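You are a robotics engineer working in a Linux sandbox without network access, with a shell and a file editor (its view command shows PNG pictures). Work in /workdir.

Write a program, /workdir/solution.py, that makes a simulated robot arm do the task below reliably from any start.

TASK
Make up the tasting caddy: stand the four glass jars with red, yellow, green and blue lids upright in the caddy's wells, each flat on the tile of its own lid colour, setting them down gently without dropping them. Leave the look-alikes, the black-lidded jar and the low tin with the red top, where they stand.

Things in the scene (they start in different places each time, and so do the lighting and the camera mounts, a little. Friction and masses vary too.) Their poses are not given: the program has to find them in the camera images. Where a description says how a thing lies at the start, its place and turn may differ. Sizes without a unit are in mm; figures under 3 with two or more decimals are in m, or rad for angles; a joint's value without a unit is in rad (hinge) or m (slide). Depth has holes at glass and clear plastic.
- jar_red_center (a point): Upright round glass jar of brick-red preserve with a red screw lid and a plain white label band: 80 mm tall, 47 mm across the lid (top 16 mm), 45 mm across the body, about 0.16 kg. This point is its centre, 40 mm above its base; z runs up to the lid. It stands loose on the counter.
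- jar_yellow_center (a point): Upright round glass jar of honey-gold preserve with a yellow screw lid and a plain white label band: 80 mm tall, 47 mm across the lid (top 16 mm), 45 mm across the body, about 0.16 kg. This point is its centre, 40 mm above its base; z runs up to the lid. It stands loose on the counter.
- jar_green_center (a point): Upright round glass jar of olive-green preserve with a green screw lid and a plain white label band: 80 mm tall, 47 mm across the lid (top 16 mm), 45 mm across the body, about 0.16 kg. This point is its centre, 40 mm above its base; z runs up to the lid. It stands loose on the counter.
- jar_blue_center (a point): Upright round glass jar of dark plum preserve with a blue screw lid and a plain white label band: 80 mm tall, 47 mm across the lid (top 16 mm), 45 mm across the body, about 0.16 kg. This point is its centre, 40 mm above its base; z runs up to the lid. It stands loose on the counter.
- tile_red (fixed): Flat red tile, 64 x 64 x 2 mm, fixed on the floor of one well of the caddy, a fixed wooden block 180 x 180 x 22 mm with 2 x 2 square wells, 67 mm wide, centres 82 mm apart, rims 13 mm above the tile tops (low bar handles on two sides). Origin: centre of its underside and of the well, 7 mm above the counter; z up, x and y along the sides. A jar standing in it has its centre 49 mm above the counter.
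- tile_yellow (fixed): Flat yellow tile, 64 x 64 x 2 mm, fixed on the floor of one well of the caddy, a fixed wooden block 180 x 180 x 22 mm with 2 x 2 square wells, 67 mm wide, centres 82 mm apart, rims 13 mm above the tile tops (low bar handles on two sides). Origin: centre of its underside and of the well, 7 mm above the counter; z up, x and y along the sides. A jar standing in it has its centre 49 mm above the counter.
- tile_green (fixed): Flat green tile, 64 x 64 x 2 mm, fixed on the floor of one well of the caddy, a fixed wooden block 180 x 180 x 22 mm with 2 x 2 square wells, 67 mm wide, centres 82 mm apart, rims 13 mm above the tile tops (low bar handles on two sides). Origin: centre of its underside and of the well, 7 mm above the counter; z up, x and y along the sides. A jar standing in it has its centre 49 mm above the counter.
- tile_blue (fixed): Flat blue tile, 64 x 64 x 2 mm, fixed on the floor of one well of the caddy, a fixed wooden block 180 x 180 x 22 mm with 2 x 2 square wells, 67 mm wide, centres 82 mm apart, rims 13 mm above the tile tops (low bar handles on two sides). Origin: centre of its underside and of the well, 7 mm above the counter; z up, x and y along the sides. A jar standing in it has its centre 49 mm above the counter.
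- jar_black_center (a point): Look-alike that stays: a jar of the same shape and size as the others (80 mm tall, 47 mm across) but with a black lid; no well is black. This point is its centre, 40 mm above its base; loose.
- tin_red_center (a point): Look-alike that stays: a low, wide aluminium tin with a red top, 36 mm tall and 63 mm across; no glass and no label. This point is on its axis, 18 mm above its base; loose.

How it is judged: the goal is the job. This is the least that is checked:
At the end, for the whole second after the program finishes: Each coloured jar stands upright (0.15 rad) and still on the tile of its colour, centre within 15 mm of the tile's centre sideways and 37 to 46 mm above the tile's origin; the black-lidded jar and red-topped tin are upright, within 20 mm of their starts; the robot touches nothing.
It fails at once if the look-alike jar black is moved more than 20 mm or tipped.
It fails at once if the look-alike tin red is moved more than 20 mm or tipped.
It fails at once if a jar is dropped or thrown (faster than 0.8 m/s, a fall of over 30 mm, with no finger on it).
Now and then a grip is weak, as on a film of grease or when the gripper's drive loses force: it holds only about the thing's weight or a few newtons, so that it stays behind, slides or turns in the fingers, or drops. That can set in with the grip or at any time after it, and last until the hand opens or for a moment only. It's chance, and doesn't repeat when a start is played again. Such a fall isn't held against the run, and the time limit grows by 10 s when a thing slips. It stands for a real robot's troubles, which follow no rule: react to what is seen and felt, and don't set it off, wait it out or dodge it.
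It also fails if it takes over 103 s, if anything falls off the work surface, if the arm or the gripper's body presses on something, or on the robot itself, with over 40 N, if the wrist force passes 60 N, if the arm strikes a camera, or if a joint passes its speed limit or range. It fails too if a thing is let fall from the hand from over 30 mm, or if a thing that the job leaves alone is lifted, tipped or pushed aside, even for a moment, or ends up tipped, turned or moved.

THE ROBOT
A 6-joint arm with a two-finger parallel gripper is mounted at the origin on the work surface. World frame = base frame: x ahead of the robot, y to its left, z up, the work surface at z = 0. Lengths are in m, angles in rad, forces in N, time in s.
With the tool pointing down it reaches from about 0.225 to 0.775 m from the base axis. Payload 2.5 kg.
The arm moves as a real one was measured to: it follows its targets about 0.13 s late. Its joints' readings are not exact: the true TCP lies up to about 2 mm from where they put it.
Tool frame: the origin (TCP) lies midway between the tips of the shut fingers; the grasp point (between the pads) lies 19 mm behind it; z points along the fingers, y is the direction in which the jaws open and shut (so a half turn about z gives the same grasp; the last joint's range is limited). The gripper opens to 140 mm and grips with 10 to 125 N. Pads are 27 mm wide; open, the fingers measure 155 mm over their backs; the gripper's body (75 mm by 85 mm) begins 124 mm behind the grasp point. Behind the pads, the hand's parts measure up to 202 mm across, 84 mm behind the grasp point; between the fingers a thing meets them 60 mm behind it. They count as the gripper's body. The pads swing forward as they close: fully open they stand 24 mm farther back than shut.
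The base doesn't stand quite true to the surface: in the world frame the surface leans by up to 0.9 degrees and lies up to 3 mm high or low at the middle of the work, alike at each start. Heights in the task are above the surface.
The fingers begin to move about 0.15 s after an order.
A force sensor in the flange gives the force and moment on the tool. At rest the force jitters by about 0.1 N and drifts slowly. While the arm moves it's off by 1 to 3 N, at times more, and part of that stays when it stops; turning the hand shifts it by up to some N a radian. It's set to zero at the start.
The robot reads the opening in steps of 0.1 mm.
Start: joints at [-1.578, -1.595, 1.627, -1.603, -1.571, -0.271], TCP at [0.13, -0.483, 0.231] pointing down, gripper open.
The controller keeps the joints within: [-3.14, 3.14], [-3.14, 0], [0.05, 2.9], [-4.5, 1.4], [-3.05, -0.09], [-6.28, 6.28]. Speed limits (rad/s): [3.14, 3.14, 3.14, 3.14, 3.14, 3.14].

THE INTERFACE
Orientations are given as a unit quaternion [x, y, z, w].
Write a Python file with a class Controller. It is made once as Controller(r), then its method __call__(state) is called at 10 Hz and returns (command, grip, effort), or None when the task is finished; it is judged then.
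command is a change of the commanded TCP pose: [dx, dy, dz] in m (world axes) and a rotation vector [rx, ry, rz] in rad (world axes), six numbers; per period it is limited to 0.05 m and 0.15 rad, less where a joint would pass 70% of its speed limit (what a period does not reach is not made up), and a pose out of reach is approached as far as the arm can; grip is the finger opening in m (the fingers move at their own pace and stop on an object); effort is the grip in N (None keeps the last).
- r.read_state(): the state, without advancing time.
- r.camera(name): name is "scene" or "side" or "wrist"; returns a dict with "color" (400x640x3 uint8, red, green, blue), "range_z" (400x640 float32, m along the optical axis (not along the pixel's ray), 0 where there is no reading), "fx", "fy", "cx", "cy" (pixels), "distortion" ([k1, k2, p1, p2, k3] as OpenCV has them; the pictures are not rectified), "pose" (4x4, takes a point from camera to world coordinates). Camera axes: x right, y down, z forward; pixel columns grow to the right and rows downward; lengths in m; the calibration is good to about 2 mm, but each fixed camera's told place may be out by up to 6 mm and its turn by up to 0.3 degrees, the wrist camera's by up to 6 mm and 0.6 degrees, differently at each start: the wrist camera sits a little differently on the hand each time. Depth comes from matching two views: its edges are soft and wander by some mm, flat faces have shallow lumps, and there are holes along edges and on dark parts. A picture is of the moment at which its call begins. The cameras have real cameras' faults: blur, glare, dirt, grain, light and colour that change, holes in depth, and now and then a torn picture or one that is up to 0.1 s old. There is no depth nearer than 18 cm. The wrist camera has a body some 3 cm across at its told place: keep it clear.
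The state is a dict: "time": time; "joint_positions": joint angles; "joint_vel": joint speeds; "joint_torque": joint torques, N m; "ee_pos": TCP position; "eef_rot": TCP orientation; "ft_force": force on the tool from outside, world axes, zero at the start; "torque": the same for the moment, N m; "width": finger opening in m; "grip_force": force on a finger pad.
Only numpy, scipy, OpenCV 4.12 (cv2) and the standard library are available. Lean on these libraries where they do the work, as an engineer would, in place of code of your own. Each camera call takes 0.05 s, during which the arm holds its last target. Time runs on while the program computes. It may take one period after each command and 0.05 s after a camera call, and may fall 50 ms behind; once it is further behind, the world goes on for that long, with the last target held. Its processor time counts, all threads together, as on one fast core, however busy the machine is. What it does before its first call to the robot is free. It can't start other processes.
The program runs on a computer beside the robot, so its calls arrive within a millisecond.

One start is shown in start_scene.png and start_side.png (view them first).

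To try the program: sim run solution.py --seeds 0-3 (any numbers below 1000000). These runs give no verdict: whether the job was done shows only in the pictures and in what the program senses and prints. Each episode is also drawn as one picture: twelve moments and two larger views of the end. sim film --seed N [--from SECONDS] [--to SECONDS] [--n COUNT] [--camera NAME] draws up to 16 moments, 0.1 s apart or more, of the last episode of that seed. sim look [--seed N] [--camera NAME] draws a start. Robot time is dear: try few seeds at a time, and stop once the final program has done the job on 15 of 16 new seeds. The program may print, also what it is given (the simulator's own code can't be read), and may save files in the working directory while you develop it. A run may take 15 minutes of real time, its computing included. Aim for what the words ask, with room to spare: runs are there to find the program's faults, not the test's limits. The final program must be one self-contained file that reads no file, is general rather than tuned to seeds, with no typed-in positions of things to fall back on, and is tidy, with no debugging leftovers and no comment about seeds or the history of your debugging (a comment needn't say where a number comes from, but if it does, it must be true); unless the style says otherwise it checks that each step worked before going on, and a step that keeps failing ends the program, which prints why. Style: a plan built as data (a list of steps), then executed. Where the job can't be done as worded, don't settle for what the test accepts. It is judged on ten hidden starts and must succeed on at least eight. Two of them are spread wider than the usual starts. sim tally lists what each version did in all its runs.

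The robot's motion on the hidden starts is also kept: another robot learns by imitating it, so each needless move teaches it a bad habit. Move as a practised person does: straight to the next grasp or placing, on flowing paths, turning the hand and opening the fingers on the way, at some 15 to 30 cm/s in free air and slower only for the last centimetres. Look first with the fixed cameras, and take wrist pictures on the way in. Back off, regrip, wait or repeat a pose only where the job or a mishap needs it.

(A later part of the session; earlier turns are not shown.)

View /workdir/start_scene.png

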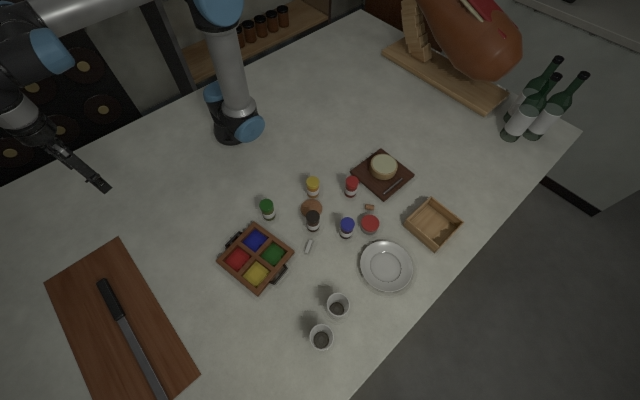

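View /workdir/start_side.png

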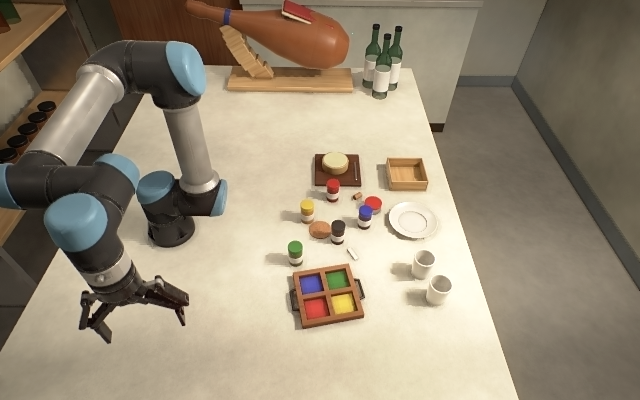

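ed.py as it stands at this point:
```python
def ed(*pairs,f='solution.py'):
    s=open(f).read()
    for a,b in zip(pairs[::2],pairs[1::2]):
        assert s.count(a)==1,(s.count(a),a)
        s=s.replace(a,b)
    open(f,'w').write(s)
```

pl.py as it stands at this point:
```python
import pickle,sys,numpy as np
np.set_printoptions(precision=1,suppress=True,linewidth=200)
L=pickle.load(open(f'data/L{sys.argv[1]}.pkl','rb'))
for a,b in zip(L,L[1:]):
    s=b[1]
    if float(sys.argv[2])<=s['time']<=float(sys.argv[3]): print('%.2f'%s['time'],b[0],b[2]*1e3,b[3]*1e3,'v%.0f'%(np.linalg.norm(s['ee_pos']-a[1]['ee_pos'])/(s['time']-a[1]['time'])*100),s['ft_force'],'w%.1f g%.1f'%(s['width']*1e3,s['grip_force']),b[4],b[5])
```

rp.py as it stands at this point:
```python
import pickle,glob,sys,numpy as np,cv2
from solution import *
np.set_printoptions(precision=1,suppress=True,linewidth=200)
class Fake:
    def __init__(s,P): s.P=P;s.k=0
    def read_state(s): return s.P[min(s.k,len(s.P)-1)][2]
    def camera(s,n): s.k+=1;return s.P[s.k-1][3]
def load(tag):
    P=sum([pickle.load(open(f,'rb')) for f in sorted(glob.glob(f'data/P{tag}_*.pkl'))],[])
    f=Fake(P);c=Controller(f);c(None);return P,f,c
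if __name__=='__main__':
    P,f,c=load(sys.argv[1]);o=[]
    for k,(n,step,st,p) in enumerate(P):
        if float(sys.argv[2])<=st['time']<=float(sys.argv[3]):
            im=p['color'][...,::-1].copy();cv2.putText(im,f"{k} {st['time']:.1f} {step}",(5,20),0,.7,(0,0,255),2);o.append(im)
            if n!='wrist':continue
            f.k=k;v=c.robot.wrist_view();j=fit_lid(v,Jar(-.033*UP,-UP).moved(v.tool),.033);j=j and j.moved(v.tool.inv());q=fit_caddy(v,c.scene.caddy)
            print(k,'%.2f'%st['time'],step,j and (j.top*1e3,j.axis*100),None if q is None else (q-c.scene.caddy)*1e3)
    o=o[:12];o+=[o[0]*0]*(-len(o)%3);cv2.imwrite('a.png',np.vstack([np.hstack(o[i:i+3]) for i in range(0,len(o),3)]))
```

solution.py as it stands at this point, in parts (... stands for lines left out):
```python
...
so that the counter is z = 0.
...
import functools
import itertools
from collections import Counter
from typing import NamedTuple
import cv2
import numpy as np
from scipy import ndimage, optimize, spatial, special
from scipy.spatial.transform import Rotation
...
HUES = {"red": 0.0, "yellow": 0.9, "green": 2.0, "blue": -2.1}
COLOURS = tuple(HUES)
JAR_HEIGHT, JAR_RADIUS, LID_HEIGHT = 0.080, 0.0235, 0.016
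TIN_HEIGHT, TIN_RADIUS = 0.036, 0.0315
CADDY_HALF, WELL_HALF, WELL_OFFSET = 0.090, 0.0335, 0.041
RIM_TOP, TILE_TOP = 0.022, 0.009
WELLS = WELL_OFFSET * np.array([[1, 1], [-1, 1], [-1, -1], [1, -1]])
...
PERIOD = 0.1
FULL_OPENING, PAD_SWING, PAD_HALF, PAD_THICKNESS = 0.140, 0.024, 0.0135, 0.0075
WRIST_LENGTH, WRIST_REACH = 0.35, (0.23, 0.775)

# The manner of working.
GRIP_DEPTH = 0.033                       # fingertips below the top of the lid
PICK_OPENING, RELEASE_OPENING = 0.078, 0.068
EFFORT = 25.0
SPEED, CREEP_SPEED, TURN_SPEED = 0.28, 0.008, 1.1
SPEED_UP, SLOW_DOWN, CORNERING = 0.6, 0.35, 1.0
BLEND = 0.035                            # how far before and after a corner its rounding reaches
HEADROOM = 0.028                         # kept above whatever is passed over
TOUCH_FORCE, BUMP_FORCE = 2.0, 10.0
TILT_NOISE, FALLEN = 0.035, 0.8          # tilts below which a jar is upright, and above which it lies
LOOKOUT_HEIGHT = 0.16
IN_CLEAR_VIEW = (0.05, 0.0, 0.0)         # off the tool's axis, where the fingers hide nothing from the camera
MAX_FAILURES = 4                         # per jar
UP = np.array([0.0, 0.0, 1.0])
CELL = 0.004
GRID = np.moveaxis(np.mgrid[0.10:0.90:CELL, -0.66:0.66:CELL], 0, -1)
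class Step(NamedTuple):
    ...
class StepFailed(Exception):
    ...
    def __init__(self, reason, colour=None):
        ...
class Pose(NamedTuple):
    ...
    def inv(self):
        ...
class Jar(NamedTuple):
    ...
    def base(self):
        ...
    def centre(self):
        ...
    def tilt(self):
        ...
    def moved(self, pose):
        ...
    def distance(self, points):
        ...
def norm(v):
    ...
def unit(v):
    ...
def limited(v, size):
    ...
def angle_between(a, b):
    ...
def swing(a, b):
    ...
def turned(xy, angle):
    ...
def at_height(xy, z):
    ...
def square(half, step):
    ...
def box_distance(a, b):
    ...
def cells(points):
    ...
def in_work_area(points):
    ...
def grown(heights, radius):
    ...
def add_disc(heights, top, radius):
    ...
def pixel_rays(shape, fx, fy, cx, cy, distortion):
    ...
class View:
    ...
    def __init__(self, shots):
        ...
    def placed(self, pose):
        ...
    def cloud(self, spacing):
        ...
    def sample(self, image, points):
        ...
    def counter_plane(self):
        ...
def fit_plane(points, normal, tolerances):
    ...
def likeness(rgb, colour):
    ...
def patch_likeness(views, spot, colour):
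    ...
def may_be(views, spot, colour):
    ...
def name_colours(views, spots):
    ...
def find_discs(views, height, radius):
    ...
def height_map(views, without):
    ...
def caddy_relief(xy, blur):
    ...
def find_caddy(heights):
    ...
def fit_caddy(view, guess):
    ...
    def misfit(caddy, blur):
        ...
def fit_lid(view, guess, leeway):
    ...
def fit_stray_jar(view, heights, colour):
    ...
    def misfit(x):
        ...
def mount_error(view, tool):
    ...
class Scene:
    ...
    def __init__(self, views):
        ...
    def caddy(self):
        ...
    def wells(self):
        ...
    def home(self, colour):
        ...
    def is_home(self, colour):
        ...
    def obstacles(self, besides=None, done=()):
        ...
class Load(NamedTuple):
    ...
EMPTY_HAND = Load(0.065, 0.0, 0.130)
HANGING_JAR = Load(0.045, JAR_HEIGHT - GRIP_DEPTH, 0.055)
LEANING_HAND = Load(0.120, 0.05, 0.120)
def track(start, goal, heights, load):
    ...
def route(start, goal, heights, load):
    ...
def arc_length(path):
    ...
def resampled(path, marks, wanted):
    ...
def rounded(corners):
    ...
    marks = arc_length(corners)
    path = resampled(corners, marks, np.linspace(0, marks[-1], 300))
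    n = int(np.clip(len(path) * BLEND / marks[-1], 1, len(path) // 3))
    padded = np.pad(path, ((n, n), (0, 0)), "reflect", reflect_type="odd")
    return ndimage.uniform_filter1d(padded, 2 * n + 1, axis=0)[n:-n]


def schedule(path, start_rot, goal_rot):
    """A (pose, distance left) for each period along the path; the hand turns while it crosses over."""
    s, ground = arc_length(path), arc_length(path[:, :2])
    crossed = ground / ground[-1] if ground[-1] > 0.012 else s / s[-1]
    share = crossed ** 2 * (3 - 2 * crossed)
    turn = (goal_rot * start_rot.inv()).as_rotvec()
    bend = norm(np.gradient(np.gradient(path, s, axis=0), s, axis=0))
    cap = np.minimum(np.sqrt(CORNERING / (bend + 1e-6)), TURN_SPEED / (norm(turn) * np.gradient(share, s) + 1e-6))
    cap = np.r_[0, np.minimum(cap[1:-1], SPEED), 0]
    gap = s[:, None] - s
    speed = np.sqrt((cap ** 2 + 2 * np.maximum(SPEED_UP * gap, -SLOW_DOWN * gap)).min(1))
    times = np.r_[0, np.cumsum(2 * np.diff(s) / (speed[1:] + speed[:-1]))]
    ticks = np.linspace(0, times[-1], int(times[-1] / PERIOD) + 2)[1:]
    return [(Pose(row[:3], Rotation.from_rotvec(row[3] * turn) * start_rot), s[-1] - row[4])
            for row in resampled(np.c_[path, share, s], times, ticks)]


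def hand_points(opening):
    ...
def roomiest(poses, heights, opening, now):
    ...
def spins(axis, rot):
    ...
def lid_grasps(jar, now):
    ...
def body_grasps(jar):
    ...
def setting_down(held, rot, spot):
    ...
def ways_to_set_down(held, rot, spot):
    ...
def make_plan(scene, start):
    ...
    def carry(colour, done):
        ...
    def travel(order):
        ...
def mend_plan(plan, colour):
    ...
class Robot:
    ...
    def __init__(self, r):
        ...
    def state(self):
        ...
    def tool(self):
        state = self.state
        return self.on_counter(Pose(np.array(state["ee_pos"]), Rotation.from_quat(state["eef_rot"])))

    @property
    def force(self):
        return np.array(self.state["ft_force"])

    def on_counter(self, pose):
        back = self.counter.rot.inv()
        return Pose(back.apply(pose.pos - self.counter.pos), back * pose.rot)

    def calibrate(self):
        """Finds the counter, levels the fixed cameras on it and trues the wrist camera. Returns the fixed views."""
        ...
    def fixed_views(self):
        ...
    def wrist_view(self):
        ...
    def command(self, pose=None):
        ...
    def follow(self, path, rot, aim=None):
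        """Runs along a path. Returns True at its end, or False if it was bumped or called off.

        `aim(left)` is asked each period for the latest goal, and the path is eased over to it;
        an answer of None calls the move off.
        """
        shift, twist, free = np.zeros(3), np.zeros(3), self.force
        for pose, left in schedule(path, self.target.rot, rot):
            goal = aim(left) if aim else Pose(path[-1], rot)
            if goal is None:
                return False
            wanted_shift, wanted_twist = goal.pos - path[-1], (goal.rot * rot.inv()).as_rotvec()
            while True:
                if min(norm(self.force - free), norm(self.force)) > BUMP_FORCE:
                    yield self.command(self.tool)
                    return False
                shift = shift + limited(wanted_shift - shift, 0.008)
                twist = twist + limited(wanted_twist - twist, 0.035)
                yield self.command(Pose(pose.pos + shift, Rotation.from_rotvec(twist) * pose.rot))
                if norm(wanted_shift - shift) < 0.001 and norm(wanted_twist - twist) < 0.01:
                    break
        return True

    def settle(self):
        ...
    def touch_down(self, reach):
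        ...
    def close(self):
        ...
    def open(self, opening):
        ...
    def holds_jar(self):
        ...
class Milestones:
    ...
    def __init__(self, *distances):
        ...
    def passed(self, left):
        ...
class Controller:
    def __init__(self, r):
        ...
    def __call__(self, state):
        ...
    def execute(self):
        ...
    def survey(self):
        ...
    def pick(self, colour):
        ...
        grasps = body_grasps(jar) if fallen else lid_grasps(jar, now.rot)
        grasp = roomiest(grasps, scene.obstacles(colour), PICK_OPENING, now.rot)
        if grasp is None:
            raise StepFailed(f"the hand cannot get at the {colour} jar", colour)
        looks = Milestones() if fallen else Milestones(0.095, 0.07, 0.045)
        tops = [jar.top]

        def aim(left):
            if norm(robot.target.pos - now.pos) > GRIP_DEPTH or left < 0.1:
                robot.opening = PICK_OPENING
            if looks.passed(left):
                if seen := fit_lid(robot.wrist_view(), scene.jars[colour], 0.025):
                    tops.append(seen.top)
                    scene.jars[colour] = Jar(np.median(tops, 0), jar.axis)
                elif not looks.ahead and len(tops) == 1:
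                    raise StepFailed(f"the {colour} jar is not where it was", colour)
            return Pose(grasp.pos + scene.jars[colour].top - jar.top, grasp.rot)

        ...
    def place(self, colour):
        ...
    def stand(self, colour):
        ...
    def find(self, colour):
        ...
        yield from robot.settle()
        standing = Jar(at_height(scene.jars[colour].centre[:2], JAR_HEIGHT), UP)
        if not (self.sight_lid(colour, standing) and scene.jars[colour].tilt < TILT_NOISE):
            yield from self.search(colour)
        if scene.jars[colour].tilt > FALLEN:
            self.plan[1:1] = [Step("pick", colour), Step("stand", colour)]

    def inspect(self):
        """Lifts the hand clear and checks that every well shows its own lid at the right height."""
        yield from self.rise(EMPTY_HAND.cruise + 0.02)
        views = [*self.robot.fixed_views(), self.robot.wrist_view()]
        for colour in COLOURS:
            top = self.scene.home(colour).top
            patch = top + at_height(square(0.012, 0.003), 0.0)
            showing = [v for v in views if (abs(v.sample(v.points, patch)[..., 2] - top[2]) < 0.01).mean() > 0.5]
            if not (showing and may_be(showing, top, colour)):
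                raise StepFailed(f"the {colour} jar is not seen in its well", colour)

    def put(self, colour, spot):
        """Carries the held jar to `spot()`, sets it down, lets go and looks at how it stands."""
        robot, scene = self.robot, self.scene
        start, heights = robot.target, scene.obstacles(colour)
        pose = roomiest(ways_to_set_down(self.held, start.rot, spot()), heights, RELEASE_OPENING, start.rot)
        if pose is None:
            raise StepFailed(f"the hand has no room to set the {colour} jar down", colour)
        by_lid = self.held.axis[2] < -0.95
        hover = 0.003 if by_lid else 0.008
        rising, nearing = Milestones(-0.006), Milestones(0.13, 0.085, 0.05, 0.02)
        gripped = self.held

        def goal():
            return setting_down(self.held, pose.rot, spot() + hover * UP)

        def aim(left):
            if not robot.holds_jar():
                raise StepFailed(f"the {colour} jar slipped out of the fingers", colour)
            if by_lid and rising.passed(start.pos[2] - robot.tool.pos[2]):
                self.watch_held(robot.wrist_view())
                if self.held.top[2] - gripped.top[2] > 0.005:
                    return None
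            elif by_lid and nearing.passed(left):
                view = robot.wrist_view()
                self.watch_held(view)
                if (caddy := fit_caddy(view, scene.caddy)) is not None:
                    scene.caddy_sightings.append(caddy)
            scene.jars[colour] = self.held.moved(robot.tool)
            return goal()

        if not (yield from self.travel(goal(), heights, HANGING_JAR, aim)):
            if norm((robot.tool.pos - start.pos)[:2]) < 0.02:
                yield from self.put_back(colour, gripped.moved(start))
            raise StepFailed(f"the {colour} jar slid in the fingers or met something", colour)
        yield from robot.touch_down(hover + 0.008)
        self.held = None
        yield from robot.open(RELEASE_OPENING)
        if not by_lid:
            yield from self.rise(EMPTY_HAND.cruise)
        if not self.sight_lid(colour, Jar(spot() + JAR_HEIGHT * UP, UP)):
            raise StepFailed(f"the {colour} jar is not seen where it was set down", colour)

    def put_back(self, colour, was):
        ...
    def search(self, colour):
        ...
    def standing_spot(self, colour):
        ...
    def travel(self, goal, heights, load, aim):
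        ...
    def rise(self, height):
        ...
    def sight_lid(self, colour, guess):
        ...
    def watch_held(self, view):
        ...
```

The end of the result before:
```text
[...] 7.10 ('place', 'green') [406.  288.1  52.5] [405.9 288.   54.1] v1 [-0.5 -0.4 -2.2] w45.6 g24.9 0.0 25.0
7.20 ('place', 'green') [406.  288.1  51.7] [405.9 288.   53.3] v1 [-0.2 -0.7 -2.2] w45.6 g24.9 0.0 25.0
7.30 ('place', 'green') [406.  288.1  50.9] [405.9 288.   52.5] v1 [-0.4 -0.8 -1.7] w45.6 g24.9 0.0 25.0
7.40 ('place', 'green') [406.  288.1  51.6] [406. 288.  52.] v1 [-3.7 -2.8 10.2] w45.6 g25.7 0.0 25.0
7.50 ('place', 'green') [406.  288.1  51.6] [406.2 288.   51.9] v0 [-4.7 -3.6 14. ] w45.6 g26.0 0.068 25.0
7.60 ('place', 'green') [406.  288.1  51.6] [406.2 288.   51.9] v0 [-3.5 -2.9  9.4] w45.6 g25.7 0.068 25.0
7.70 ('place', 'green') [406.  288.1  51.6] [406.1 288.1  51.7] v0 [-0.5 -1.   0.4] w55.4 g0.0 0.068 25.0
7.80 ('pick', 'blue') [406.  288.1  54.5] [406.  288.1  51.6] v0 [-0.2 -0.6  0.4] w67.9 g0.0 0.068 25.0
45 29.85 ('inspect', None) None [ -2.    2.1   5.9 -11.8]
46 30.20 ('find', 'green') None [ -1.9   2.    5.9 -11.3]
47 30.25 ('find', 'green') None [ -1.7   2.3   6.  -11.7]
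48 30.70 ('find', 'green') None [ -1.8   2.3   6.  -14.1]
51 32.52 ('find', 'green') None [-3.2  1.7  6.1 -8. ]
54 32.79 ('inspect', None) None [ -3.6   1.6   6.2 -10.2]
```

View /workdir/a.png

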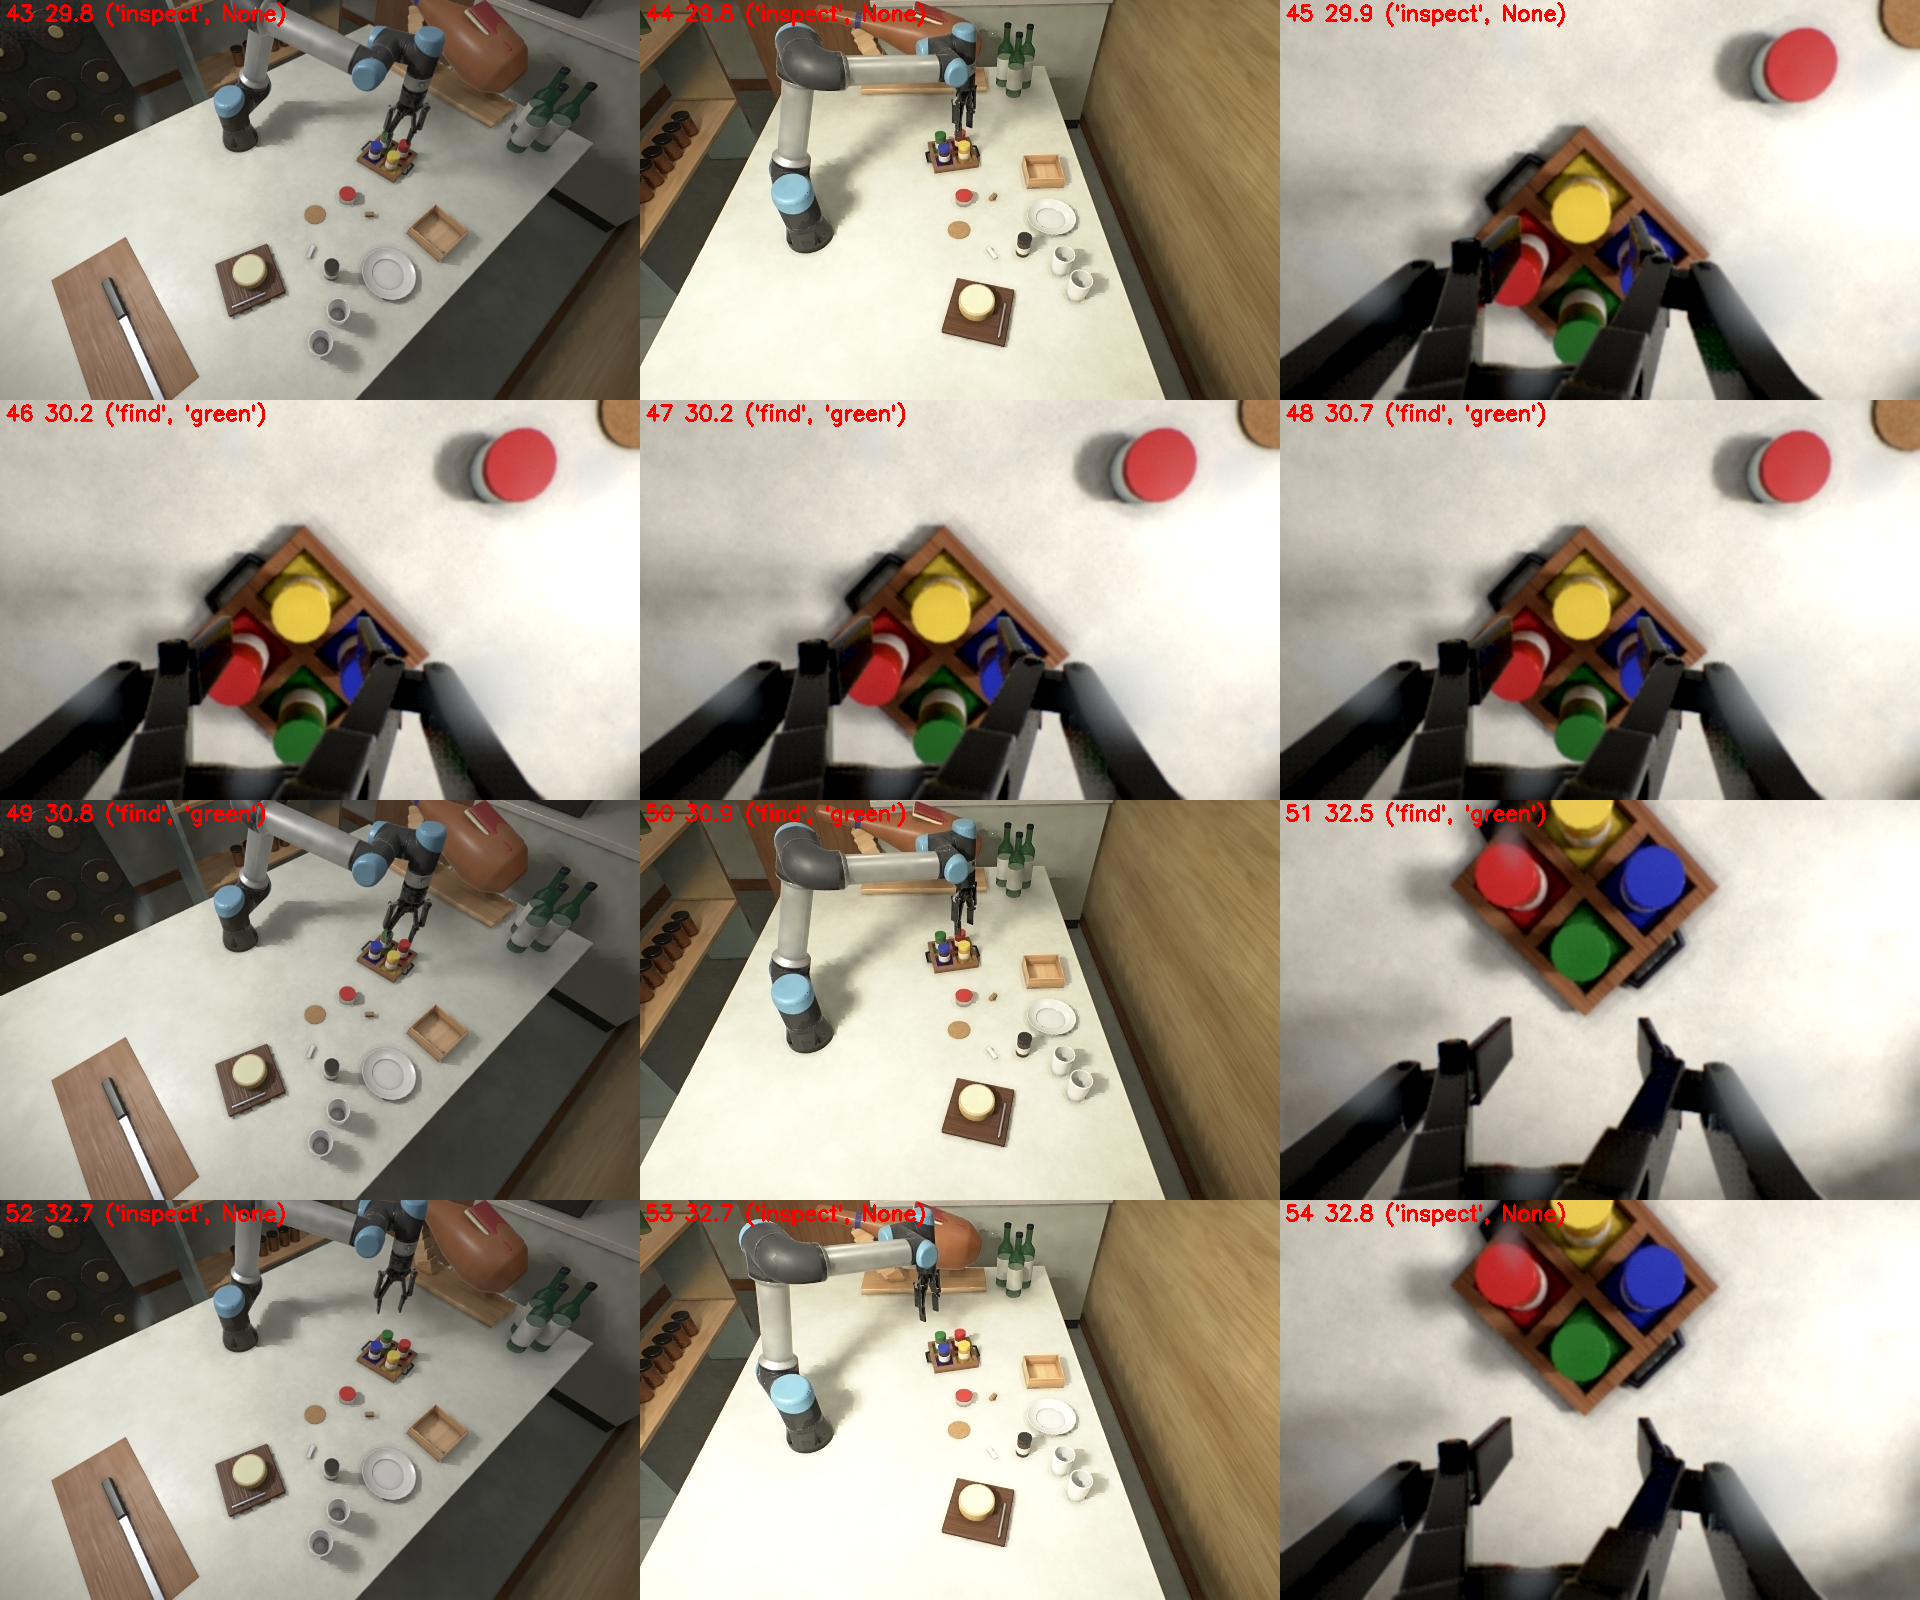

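```bash
cd /workdir; python3 - <<'E'
from ed import ed
s=open('solution.py').read()
a=s.index("    def inspect(self):");b=s.index("    def put(self")
s=s[:a]+'''    def inspect(self):
        """Lifts the hand clear and checks that no jar has left its well since it was seen there."""
        yield from self.rise(EMPTY_HAND.cruise + 0.02)
        views = [*self.robot.fixed_views(), self.robot.wrist_view()]
        for colour, jar in self.scene.jars.items():
            patch = jar.top + at_height(square(0.009, 0.003), 0.0)
            offsets = np.array([np.median(view.sample(view.points, patch)[..., 2]) for view in views]) - jar.top[2]
            if (offsets < -0.035).any() and not (abs(offsets) < 0.02).any():
                raise StepFailed(f"the {colour} jar is no longer in its well", colour)

'''+s[b:]
open('solution.py','w').write(s)
ed("        gripped = self.held\n","        gripped, feel = self.held, robot.feel\n",
"""        def aim(left):
            if not robot.holds_jar():""","""        def aim(left):
            nonlocal feel
            if not robot.holds_jar():""",
"""            if by_lid and rising.passed(start.pos[2] - robot.tool.pos[2]):
""","""            stirred, feel = (abs(robot.feel - feel) > SLIP_FEEL).any(), robot.feel
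            if by_lid and rising.passed(start.pos[2] + 0.006 - robot.tool.pos[2]):
""",
"Milestones(-0.006)","Milestones(0.0)",
"elif by_lid and nearing.passed(left):","elif by_lid and (nearing.passed(left) or stirred):",
"EFFORT = 25.0\n","EFFORT = 20.0\nSLIP_FEEL = (0.00025, 1.5)               # changes of opening and pad force that tell of a slip\n",
"    def on_counter(","""    @property
    def feel(self):
        state = self.state
        return np.array([state["width"], state["grip_force"]])

    def on_counter(""",
"hover = 0.003 if","hover = 0.002 if",
"def schedule(path, start_rot, goal_rot):","def schedule(path, start_rot, goal_rot, gently):",
"    cap = np.r_[0,","    if gently:\n        cap = np.minimum(cap, 0.02 + 4 * (s[-1] - s))\n    cap = np.r_[0,",
"schedule(path, self.target.rot, rot)","schedule(path, self.target.rot, rot, gently=self.holds_jar())",
)
E
cat > inj.py <<'E'

_D=Controller
class Controller(_D):
    n=0;hold=0;seen=()
    def __call__(s,st):
        o=super().__call__(st)
        if o is None: return o
        step=s.plan[0]
        if step.action=='place' and step.colour not in s.seen and s.held:
            if s.n==0: s.p0=s.robot.tool.pos
            s.n+=1;mode=MODES[len(s.seen)]
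            d=norm((s.robot.tool.pos-s.scene.home(step.colour).top)[:2]);g=norm((s.robot.tool.pos-s.p0)[:2])
            if {'lift':s.n==1,'mid':g>.06,'rim':d<.085,'no':True}[mode]:
                s.seen+=(step.colour,);s.n=0;s.hold={'no':0}.get(mode,3);print('INJECT',mode,step.colour,round(st['time'],1))
        if s.hold: s.hold-=1;o=(o[0],.049,o[2])
        return o
E
(cat solution.py tail.py inj.py; echo "MODES=['lift','mid','rim','rim']") > dev.py; time sim run dev.py --seeds 12-13
```

```text
seed 12: ran (43.71 s, 2.31 s of it while the program computed)
  peaks (forces smoothed over 0.04 s; joint_speed as a share of its limit): {'wrist_N': 36.9, 'joint_speed': 0.44}
  printed:
    INJECT lift yellow 4.8
    5.7 s: place failed: the yellow jar slid in the fingers or met something
    6.2 find yellow True [0.  0.3 0.8] tilt 0.00 held -30/0 -20/0 -10/0 ncad 1 F 37 gmin 0
    10.5 place yellow True [-0.9  0.8  0.7] tilt 0.00 held -28/0 -20/0 -20/0 -20/0 -20/0 ncad 5 F 11 gmin 0
    INJECT mid blue 13.9
    14.6 s: place failed: the blue jar slipped out of the fingers
    15.2 find blue True [ -2.3  -1.3 -27.7] tilt 0.28 held -33/0 -25/0 -1/-7 ncad 7 F 4 gmin 0
    25.2 stand blue False [-0.1  0.1 13.3] tilt 0.00 held  ncad 7 F 4 gmin 0
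    25.2 s: stand failed: the blue jar is not seen where it was set down
    25.6 find blue False [ 0.  -0.  12.7] tilt 0.00 held  ncad 7 F 4 gmin 0
    33.4 place blue True [0.7 1.3 0.4] tilt 0.00 held -33/0 -33/0 -33/0 -33/0 -33/0 ncad 11 F 10 gmin 0
    INJECT rim red 36.7
    37.4 s: place failed: the red jar slipped out of the fingers
    38.0 find red True [ -3.5 -12.4 -20.2] tilt 0.22 held -33/0 -33/0 -33/0 -25/0 -25/0 ncad 15 F 4 gmin 20
    40.6 s: pick failed: the hand cannot get at the red jar
    40.8 find red True [  0.8  16.9 -25.3] tilt 0.27 held  ncad 15 F 4 gmin 20
    41.1 s: pick failed: the hand cannot get at the red jar
    41.3 find red True [  0.8   3.6 -21. ] tilt 0.26 held  ncad 15 F 4 gmin 20
    41.6 s: pick failed: the hand cannot get at the red jar
    41.8 find red True [  2.6  12.9 -24.1] tilt 0.27 held  ncad 15 F 4 gmin 20
    42.3 s: pick failed: the hand cannot get at the red jar
    Giving up after 5 failed tries: the hand cannot get at the red jar
    log 444_-241 t=42.1
seed 13: ran (75.72 s, 2.62 s of it while the program computed)
  peaks (forces smoothed over 0.04 s; joint_speed as a share of its limit): {'wrist_N': 36.97, 'joint_speed': 0.7}
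  printed:
    INJECT lift blue 5.2
    6.1 s: place failed: the blue jar slid in the fingers or met something
    6.5 find blue True [-0.   0.6 -1.6] tilt 0.00 held -30/0 -20/0 -10/0 ncad 1 F 36 gmin 0
    12.3 place blue True [ 0.2 -0.3 -1. ] tilt 0.00 held -33/0 -33/0 -33/0 -33/0 -33/0 ncad 5 F 11 gmin 0
    INJECT mid yellow 16.1
    16.7 s: place failed: the yellow jar slipped out of the fingers
    17.4 find yellow False [-0.  0. 54.] tilt 0.00 held -33/0 -24/0 -24/0 ncad 7 F 4 gmin 20
    24.4 s: stand failed: the yellow jar slid in the fingers or met something
    24.9 find yellow False [  6.2  39.5 -59. ] tilt 1.55 held -20/-97 ncad 7 F 4 gmin 20
    35.9 stand yellow False [ 3.2 -5.2 16.5] tilt 0.09 held  ncad 7 F 4 gmin 20
    35.9 s: stand failed: the yellow jar is not seen where it was set down
    36.2 find yellow False [ 3.5  0.5 15.3] tilt 0.09 held  ncad 7 F 4 gmin 20
    43.4 place yellow True [-0.4 -0.2 -0.5] tilt 0.00 held -33/0 -33/0 -33/0 -33/0 -33/0 ncad 11 F 8 gmin 0
    INJECT rim green 47.9
    48.6 s: place failed: the green jar slipped out of the fingers
    49.3 find green False [ 0.   0.  18.2] tilt 0.00 held -33/0 -33/0 -33/0 -33/0 -1/0 ncad 15 F 6 gmin 2
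    59.0 stand green True [ 1.   4.7 -0.1] tilt 0.00 held  ncad 15 F 6 gmin 2
    63.3 place green True [-0.1 -2.2 -0.5] tilt 0.00 held -33/-0 -33/-0 -33/-0 -33/-0 -33/-0 ncad 17 F 13 gmin 0
    INJECT rim red 68.7
    69.3 s: place failed: the red jar slipped out of the fingers
    70.0 find red False [-0.   0.  39.3] tilt 0.00 held -33/-0 -33/-0 -33/-0 -24/-0 -24/-0 ncad 19 F 5 gmin 20
    72.4 s: pick failed: the hand cannot get at the red jar
    72.6 find red True [ -4.5 -14.7 -16.8] tilt 0.22 held  ncad 19 F 5 gmin 20
    73.0 s: pick failed: the hand cannot get at the red jar
    73.2 find red True [  0.    5.6 -21.5] tilt 0.25 held  ncad 19 F 5 gmin 20
    73.8 s: pick failed: the hand cannot get at the red jar
    73.9 find red True [ -0.4   8.  -22.5] tilt 0.26 held  ncad 19 F 5 gmin 20
    74.3 s: pick failed: the hand cannot get at the red jar
    Giving up after 5 failed tries: the hand cannot get at the red jar
    log 426_-387 t=74.2
seed 12 drawn, picture: /workdir/pics/film_28_12.png
seed 13 drawn, picture: /workdir/pics/film_28_13.png
2 run

real	2m30.918s
user	0m0.045s
sys	0m0.008s
```

```bash
cd /workdir; python3 pl.py 444_-241 4.6 7.4; python3 pl.py 444_-241 13.8 15;python3 pl.py 426_-387 20.5 25; cat > mont.py <<'E'
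import sys
from rp import *
o=[]
for a in sys.argv[1:]:
    tag,ts=a.split(':');P,f,c=load(tag)
    for t in ts.split(','):
        k=min((k for k in range(len(P)) if P[k][0]=='wrist'),key=lambda k:abs(P[k][2]['time']-float(t)));n,step,st,p=P[k]
        im=p['color'][...,::-1].copy();cv2.putText(im,f"{k} {st['time']:.1f} {step}",(5,20),0,.7,(0,0,255),2);o.append(im)
o+=[o[0]*0]*(-len(o)%3);cv2.imwrite('a.png',np.vstack([np.hstack(o[i:i+3]) for i in range(0,len(o),3)]))
E
python3 mont.py 444_-241:15.2,17.5,25.2,38,40.5,42.2 426_-387:17.4,20,24.9,35.9,52,72.3
```

View /workdir/a.png

```bash
cd /workdir; sim film --seed 13 --from 20 --to 36 --n 16 --camera side
```

```text
4.65 ('pick', 'yellow') [666.2  46.6  47.5] [666.1  46.6  48.3] v3 [-1.   0.4 -0.6] w77.9 g0.0 0.0 20.0
4.75 ('pick', 'yellow') [666.2  46.6  47.5] [666.1  46.6  47.6] v1 [-0.4  0.5 -0.2] w68.1 g0.0 0.0 20.0
4.85 ('place', 'yellow') [666.2  46.6  50.5] [666.3  46.6  47.6] v0 [-0.3 -0.1  0.6] w45.7 g19.9 0.0 20.0
4.95 ('place', 'yellow') [666.2  46.6  59.4] [666.1  46.6  47.9] v0 [-0.9  0.8 -2. ] w45.7 g19.9 0.0 20.0
5.05 ('place', 'yellow') [666.9  46.8  77.3] [666.1  46.6  54.2] v3 [-0.6  0.5 -0.4] w48.9 g0.0 0.0 20.0
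5.20 ('place', 'yellow') [666.4  46.7  67.1] [666.4  46.7  67.1] v7 [-1.4  0.4 -2. ] w49.0 g0.0 0.0 20.0
5.35 ('place', 'yellow') [666.4  46.7  67.1] [667.4  46.7  73.9] v9 [-0.8  0.   1.6] w49.0 g0.2 0.0 20.0
5.45 ('place', 'yellow') [666.4  46.7  67.1] [666.8  46.4  70.2] v4 [-10.   -1.3  28.9] w45.4 g17.6 0.0 20.0
5.55 ('place', 'yellow') [666.4  46.7  67.1] [667.1  46.3  70.1] v0 [-13.   -0.7  34.5] w45.4 g18.0 0.0 20.0
5.65 ('find', 'yellow') [667.1  46.3  70.1] [667.1  46.3  70.1] v0 [-13.5  -1.   34.4] w45.4 g18.0 0.078 20.0
5.80 ('find', 'yellow') [667.1  46.3  70.1] [667.1  46.3  70.1] v0 [-13.4  -1.   34.9] w45.4 g18.1 0.078 20.0
5.90 ('find', 'yellow') [667.1  46.3  70.1] [666.9  46.6  68.7] v1 [-0.9  0.3 -1.2] w55.4 g0.0 0.078 20.0
6.00 ('find', 'yellow') [667.1  46.3  70.1] [666.4  46.7  67.2] v2 [-0.3  0.2  0.4] w77.3 g0.0 0.078 20.0
6.10 ('pick', 'yellow') [666.3  46.5  65. ] [666.4  46.7  67.1] v0 [-0.2  1.   0.7] w77.9 g0.0 0.078 20.0
6.30 ('pick', 'yellow') [666.3  46.5  58.8] [666.4  46.6  66.8] v0 [-0.5  0.5  0.6] w77.9 g0.0 0.078 20.0
6.40 ('pick', 'yellow') [666.2  46.6  52.7] [666.5  46.5  64.6] v2 [ 0.1 -0.2  0.5] w77.9 g0.0 0.078 20.0
6.50 ('pick', 'yellow') [666.2  46.7  49. ] [666.4  46.6  59.5] v5 [-1.1 -0.3  0.2] w77.9 g0.0 0.078 20.0
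6.60 ('pick', 'yellow') [666.2  46.7  47.8] [666.2  46.6  54. ] v6 [-0.6  0.  -0.2] w77.9 g0.0 0.078 20.0
6.70 ('pick', 'yellow') [666.2  46.7  47.8] [666.1  46.7  50. ] v4 [-0.8 -0.   0.6] w77.9 g0.0 0.0 20.0
6.80 ('pick', 'yellow') [666.2  46.7  47.8] [666.1  46.7  48.3] v2 [-0.2  0.5  0.8] w77.9 g0.0 0.0 20.0
6.90 ('pick', 'yellow') [666.2  46.7  47.8] [666.1  46.7  47.8] v0 [-0.3  0.2  0.3] w68.1 g0.0 0.0 20.0
7.00 ('place', 'yellow') [666.2  46.7  50.8] [666.2  46.7  47.8] v0 [-0.4  0.2  1.5] w45.7 g19.9 0.0 20.0
7.10 ('place', 'yellow') [666.2  46.7  59.7] [666.   46.7  48.2] v0 [-0.4  0.3 -1.5] w45.7 g19.9 0.0 20.0
7.20 ('place', 'yellow') [666.   46.3  74.6] [665.8  46.7  51.1] v3 [-1.2 -0.  -1.8] w45.7 g19.9 0.0 20.0
7.30 ('place', 'yellow') [662.   41.5  95.2] [665.9  46.5  65.2] v8 [-1.1 -0.6 -2.3] w45.6 g19.9 0.0 20.0
13.80 ('place', 'blue') [ 581.3 -197.4  102. ] [ 637.1 -190.8  100.7] v20 [-0.1 -0.6 -0.6] w45.7 g20.0 0.0 20.0
13.90 ('place', 'blue') [ 553.7 -199.9  102. ] [ 612.5 -194.4  101.8] v25 [-0.4 -0.1 -0.6] w45.7 g20.0 0.0 20.0
14.00 ('place', 'blue') [ 526.2 -203.4  102. ] [ 585.5 -197.4  102.1] v27 [ 0.3  0.9 -2.2] w45.7 g20.0 0.0 20.0
14.10 ('place', 'blue') [ 499.6 -209.3  110. ] [ 544.7 -201.7  102.3] v28 [1.4 1.5 1.6] w48.9 g0.0 0.0 20.0
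14.25 ('place', 'blue') [ 472.2 -217.8  117.9] [ 515.2 -206.2  106. ] v22 [ 2.3 -0.1 -0.1] w49.0 g0.2 0.0 20.0
14.40 ('place', 'blue') [ 471.1 -217.8  125.8] [ 498.4 -210.1  110.5] v19 [-0.1  0.3  0.1] w49.0 g0.0 0.0 20.0
14.50 ('place', 'blue') [ 470.1 -217.7  133.7] [ 479.8 -215.6  117. ] v21 [-3.1  0.4 -0.5] w39.0 g0.0 0.0 20.0
14.60 ('find', 'blue') [ 470.1 -217.7  133.7] [ 473.  -217.6  124.7] v10 [-0.3 -0.6  0.1] w14.2 g0.0 0.078 20.0
14.70 ('find', 'blue') [ 470.1 -217.7  133.7] [ 470.9 -218.   131.3] v7 [-0.5  0.1  0.2] w0.0 g0.0 0.078 20.0
14.80 ('find', 'blue') [ 470.1 -217.7  133.7] [ 470.3 -217.8  133.3] v2 [-0.3 -0.1  0.3] w10.0 g0.0 0.078 20.0
14.90 ('find', 'blue') [ 470.1 -217.7  133.7] [ 470.1 -217.7  133.6] v0 [-0.5 -0.4  0.1] w34.9 g0.0 0.078 20.0
15.00 ('find', 'blue') [ 470.1 -217.7  133.7] [ 470.1 -217.7  133.7] v0 [-0.4 -0.5  0.1] w59.9 g0.0 0.078 20.0
20.58 ('pick', 'yellow') [ 464.4 -198.4  168.9] [ 463.2 -178.2  161.3] v3 [ 1.6  1.  -1.1] w77.9 g0.0 0.078 20.0
20.68 ('pick', 'yellow') [ 465.2 -213.2  167. ] [ 463.5 -185.6  163.9] v8 [ 1.2  1.1 -0.2] w77.9 g0.0 0.078 20.0
20.78 ('pick', 'yellow') [ 465.9 -225.1  157.2] [ 464.1 -197.5  166.7] v12 [0.  0.2 0.5] w77.9 g0.0 0.078 20.0
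20.88 ('pick', 'yellow') [ 466.2 -230.4  139.9] [ 465.1 -210.8  165.1] v13 [1.  2.2 0.9] w77.9 g0.0 0.078 20.0
20.98 ('pick', 'yellow') [ 466.2 -230.6  116. ] [ 466.  -221.9  156.7] v14 [2.6 2.4 0.7] w77.9 g0.0 0.078 20.0
21.08 ('pick', 'yellow') [ 466.2 -230.6   91.3] [ 466.6 -228.2  140.9] v17 [2.4 1.6 0.2] w77.9 g0.0 0.078 20.0
21.18 ('pick', 'yellow') [ 466.2 -230.6   69.8] [ 466.7 -230.3  119.1] v22 [ 2.   2.1 -0.1] w77.9 g0.0 0.078 20.0
21.28 ('pick', 'yellow') [ 466.2 -230.6   51.7] [ 466.6 -230.7   95.5] v24 [ 2.5  2.3 -1.3] w77.9 g0.0 0.078 20.0
21.38 ('pick', 'yellow') [ 466.2 -230.6   36.9] [ 466.4 -230.7   73.8] v22 [-0.2  1.3  0.9] w77.9 g0.0 0.078 20.0
21.48 ('pick', 'yellow') [ 466.2 -230.6   25.3] [ 466.3 -230.6   55.2] v19 [ 1.2  1.9 -0.6] w77.9 g0.0 0.078 20.0
21.58 ('pick', 'yellow') [ 466.2 -230.6   17.1] [ 466.2 -230.6   39.9] v15 [ 1.   1.  -0.9] w77.9 g0.0 0.078 20.0
21.68 ('pick', 'yellow') [ 466.2 -230.6   12.1] [ 466.2 -230.5   27.8] v12 [ 1.1  1.4 -0.1] w77.9 g0.0 0.078 20.0
21.78 ('pick', 'yellow') [ 466.2 -230.6   10.5] [ 466.1 -230.5   19.1] v9 [ 1.4  1.3 -0.6] w77.9 g0.0 0.078 20.0
21.88 ('pick', 'yellow') [ 466.2 -230.6   10.5] [ 466.1 -230.5   13.7] v5 [1.5 1.9 0. ] w77.9 g0.0 0.0 20.0
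21.98 ('pick', 'yellow') [ 466.2 -230.6   10.5] [ 466.1 -230.5   11.2] v3 [ 1.7  1.6 -0. ] w77.9 g0.0 0.0 20.0
22.08 ('pick', 'yellow') [ 466.2 -230.6   10.5] [ 466.1 -230.5   10.6] v1 [1.4 1.9 0.1] w68.1 g0.0 0.0 20.0
22.18 ('stand', 'yellow') [ 466.2 -230.3   13.1] [ 466.1 -230.6   10.5] v0 [-1.9  3.2  6.7] w43.5 g16.7 0.0 20.0
22.28 ('stand', 'yellow') [ 466.2 -230.1   15.5] [ 466.2 -230.4   10.8] v0 [ 1.5  2.  -2. ] w43.4 g20.2 0.0 20.0
22.38 ('stand', 'yellow') [ 466.2 -229.9   17.2] [ 466.3 -230.1   12.5] v2 [ 2.2  2.6 -0.4] w43.4 g20.2 0.0 20.0
22.48 ('stand', 'yellow') [ 466.2 -229.8   18.6] [ 466.2 -229.9   14.5] v2 [ 1.3  2.7 -1.3] w43.4 g20.2 0.0 20.0
22.58 ('stand', 'yellow') [ 466.2 -229.7   19.8] [ 466.1 -229.9   16.3] v2 [ 0.4  2.5 -1.5] w43.4 g20.2 0.0 20.0
22.68 ('stand', 'yellow') [ 466.2 -229.5   21. ] [ 466.1 -229.8   17.8] v1 [ 1.7  2.  -4. ] w43.4 g20.2 0.0 20.0
22.78 ('stand', 'yellow') [ 466.2 -229.4   22.1] [ 466.2 -229.7   19. ] v1 [ 1.5  3.  -2.6] w43.4 g20.2 0.0 20.0
22.88 ('stand', 'yellow') [ 466.3 -229.3   23.1] [ 466.2 -229.6   20.2] v1 [ 1.6  1.6 -1.9] w43.4 g20.2 0.0 20.0
22.98 ('stand', 'yellow') [ 466.3 -229.2   24.1] [ 466.3 -229.6   21.3] v1 [ 1.6  3.  -2.5] w43.4 g20.2 0.0 20.0
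23.08 ('stand', 'yellow') [ 466.3 -229.1   25.1] [ 466.5 -229.9   22.6] v1 [0.3 1.9 1. ] w43.4 g20.5 0.0 20.0
23.18 ('stand', 'yellow') [ 466.3 -229.    26.1] [ 466.8 -230.4   24.1] v2 [-0.1 -0.3  5.9] w43.4 g20.9 0.0 20.0
23.28 ('stand', 'yellow') [ 466.3 -229.    27.1] [ 467.1 -230.7   25.5] v1 [-0.5 -1.   7.4] w43.4 g21.1 0.0 20.0
23.38 ('stand', 'yellow') [ 466.3 -228.9   28. ] [ 467.3 -230.9   26.8] v1 [ 0.6 -1.1  7.8] w43.4 g21.3 0.0 20.0
23.48 ('stand', 'yellow') [ 466.3 -228.8   29. ] [ 467.5 -231.1   27.9] v1 [ 1.2 -1.4 10.5] w43.4 g21.7 0.0 20.0
23.58 ('stand', 'yellow') [ 466.3 -228.7   30. ] [ 467.6 -231.3   29. ] v1 [ 0.1 -2.5 12.2] w43.4 g22.1 0.0 20.0
23.68 ('stand', 'yellow') [ 466.3 -228.6   31. ] [ 467.7 -231.4   30.1] v1 [ 0.8 -3.  13.7] w43.4 g22.7 0.0 20.0
23.78 ('stand', 'yellow') [ 467.6 -231.4   31.2] [ 467.6 -231.4   31.2] v1 [-0.5 -3.5 15.4] w43.4 g23.2 0.0 20.0
23.88 ('stand', 'yellow') [ 467.5 -231.3   31.7] [ 467.5 -231.3   31.7] v1 [ 0.3 -2.8 22.6] w43.4 g23.9 0.0 20.0
23.98 ('stand', 'yellow') [ 467.5 -231.3   31.7] [ 468.  -231.6   31.7] v1 [-1.2  3.5  7.5] w43.4 g21.8 0.0 20.0
24.08 ('stand', 'yellow') [ 467.5 -231.3   31.7] [ 467.8 -231.8   32.2] v1 [-0.4  1.3  7.1] w43.4 g21.9 0.0 20.0
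24.18 ('stand', 'yellow') [ 467.5 -231.3   31.7] [ 467.7 -231.9   32.3] v0 [-1.4  0.3  8. ] w43.4 g22.0 0.0 20.0
24.28 ('stand', 'yellow') [ 467.5 -231.3   31.7] [ 467.8 -232.    32.5] v0 [-1.3  0.5  7.8] w43.4 g22.0 0.0 20.0
24.38 ('find', 'yellow') [ 467.7 -232.    32.5] [ 467.7 -232.    32.5] v0 [-1.1  0.4  7.8] w43.4 g21.9 0.078 20.0
24.53 ('find', 'yellow') [ 467.7 -232.    32.5] [ 467.7 -232.    32.5] v0 [-0.7  0.3  7.5] w43.4 g21.9 0.078 20.0
24.63 ('find', 'yellow') [ 467.7 -232.    32.5] [ 467.6 -231.5   31.7] v1 [ 1.5  3.  -2.7] w53.3 g0.0 0.078 20.0
24.73 ('find', 'yellow') [ 467.7 -232.    32.5] [ 467.5 -231.2   31.3] v1 [ 1.   3.1 -1.9] w76.7 g0.0 0.078 20.0
24.83 ('find', 'yellow') [ 467.5 -231.2   34.2] [ 467.5 -231.2   31.3] v0 [ 1.3  2.9 -1.9] w77.9 g0.0 0.078 20.0
```

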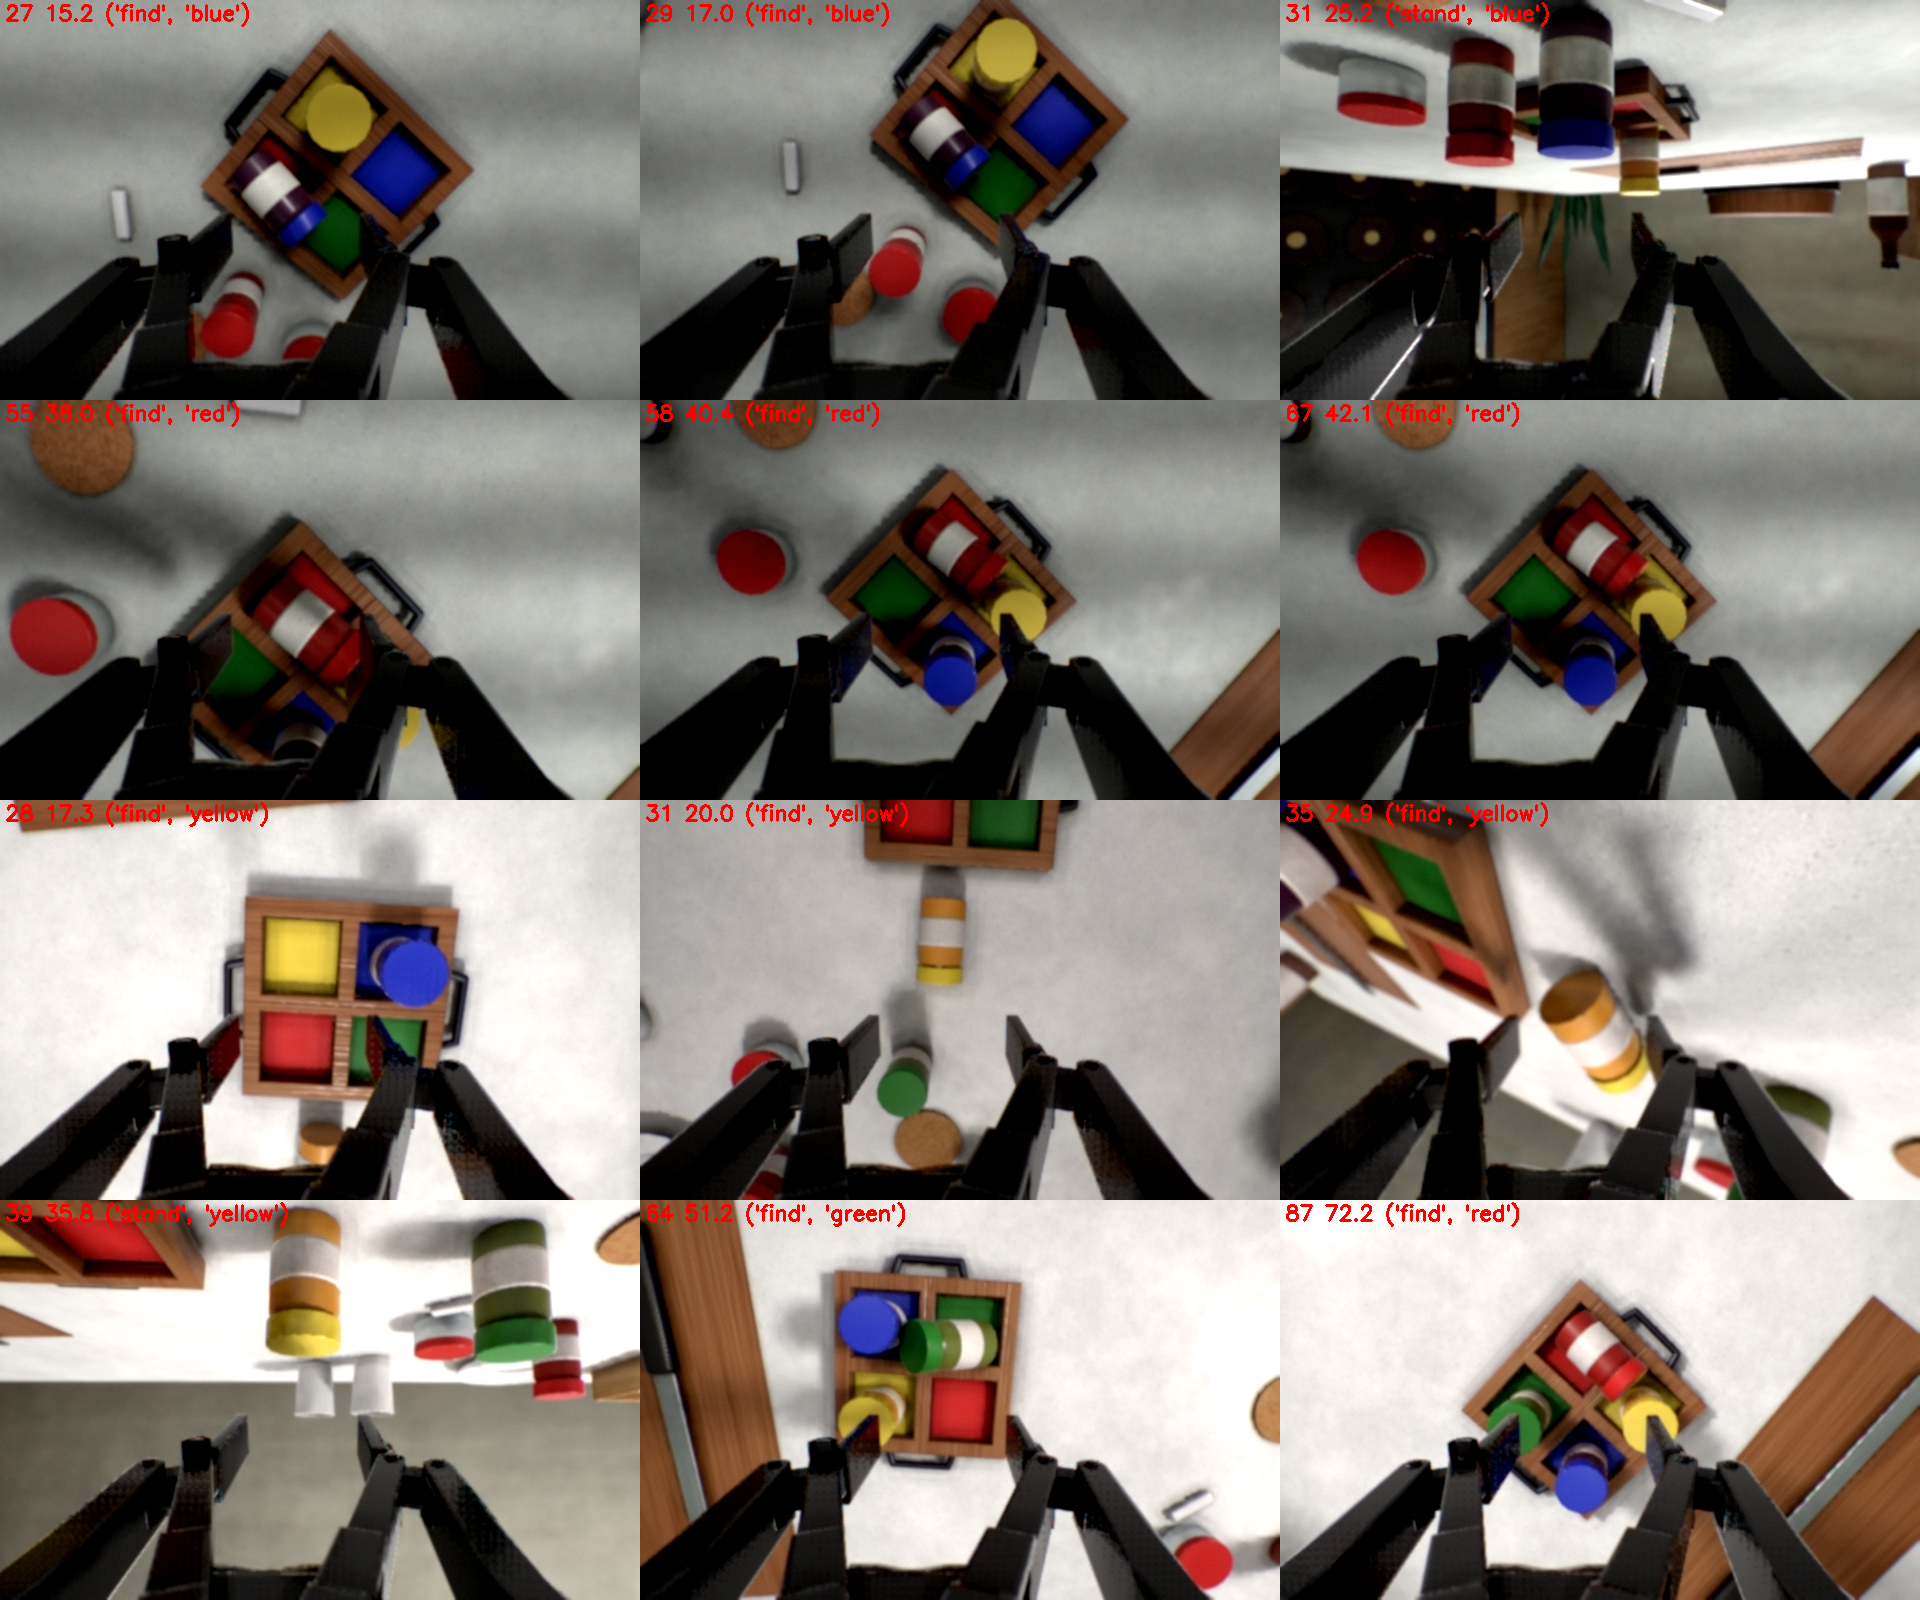

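```text
picture: /workdir/pics/part_0_13.png
```

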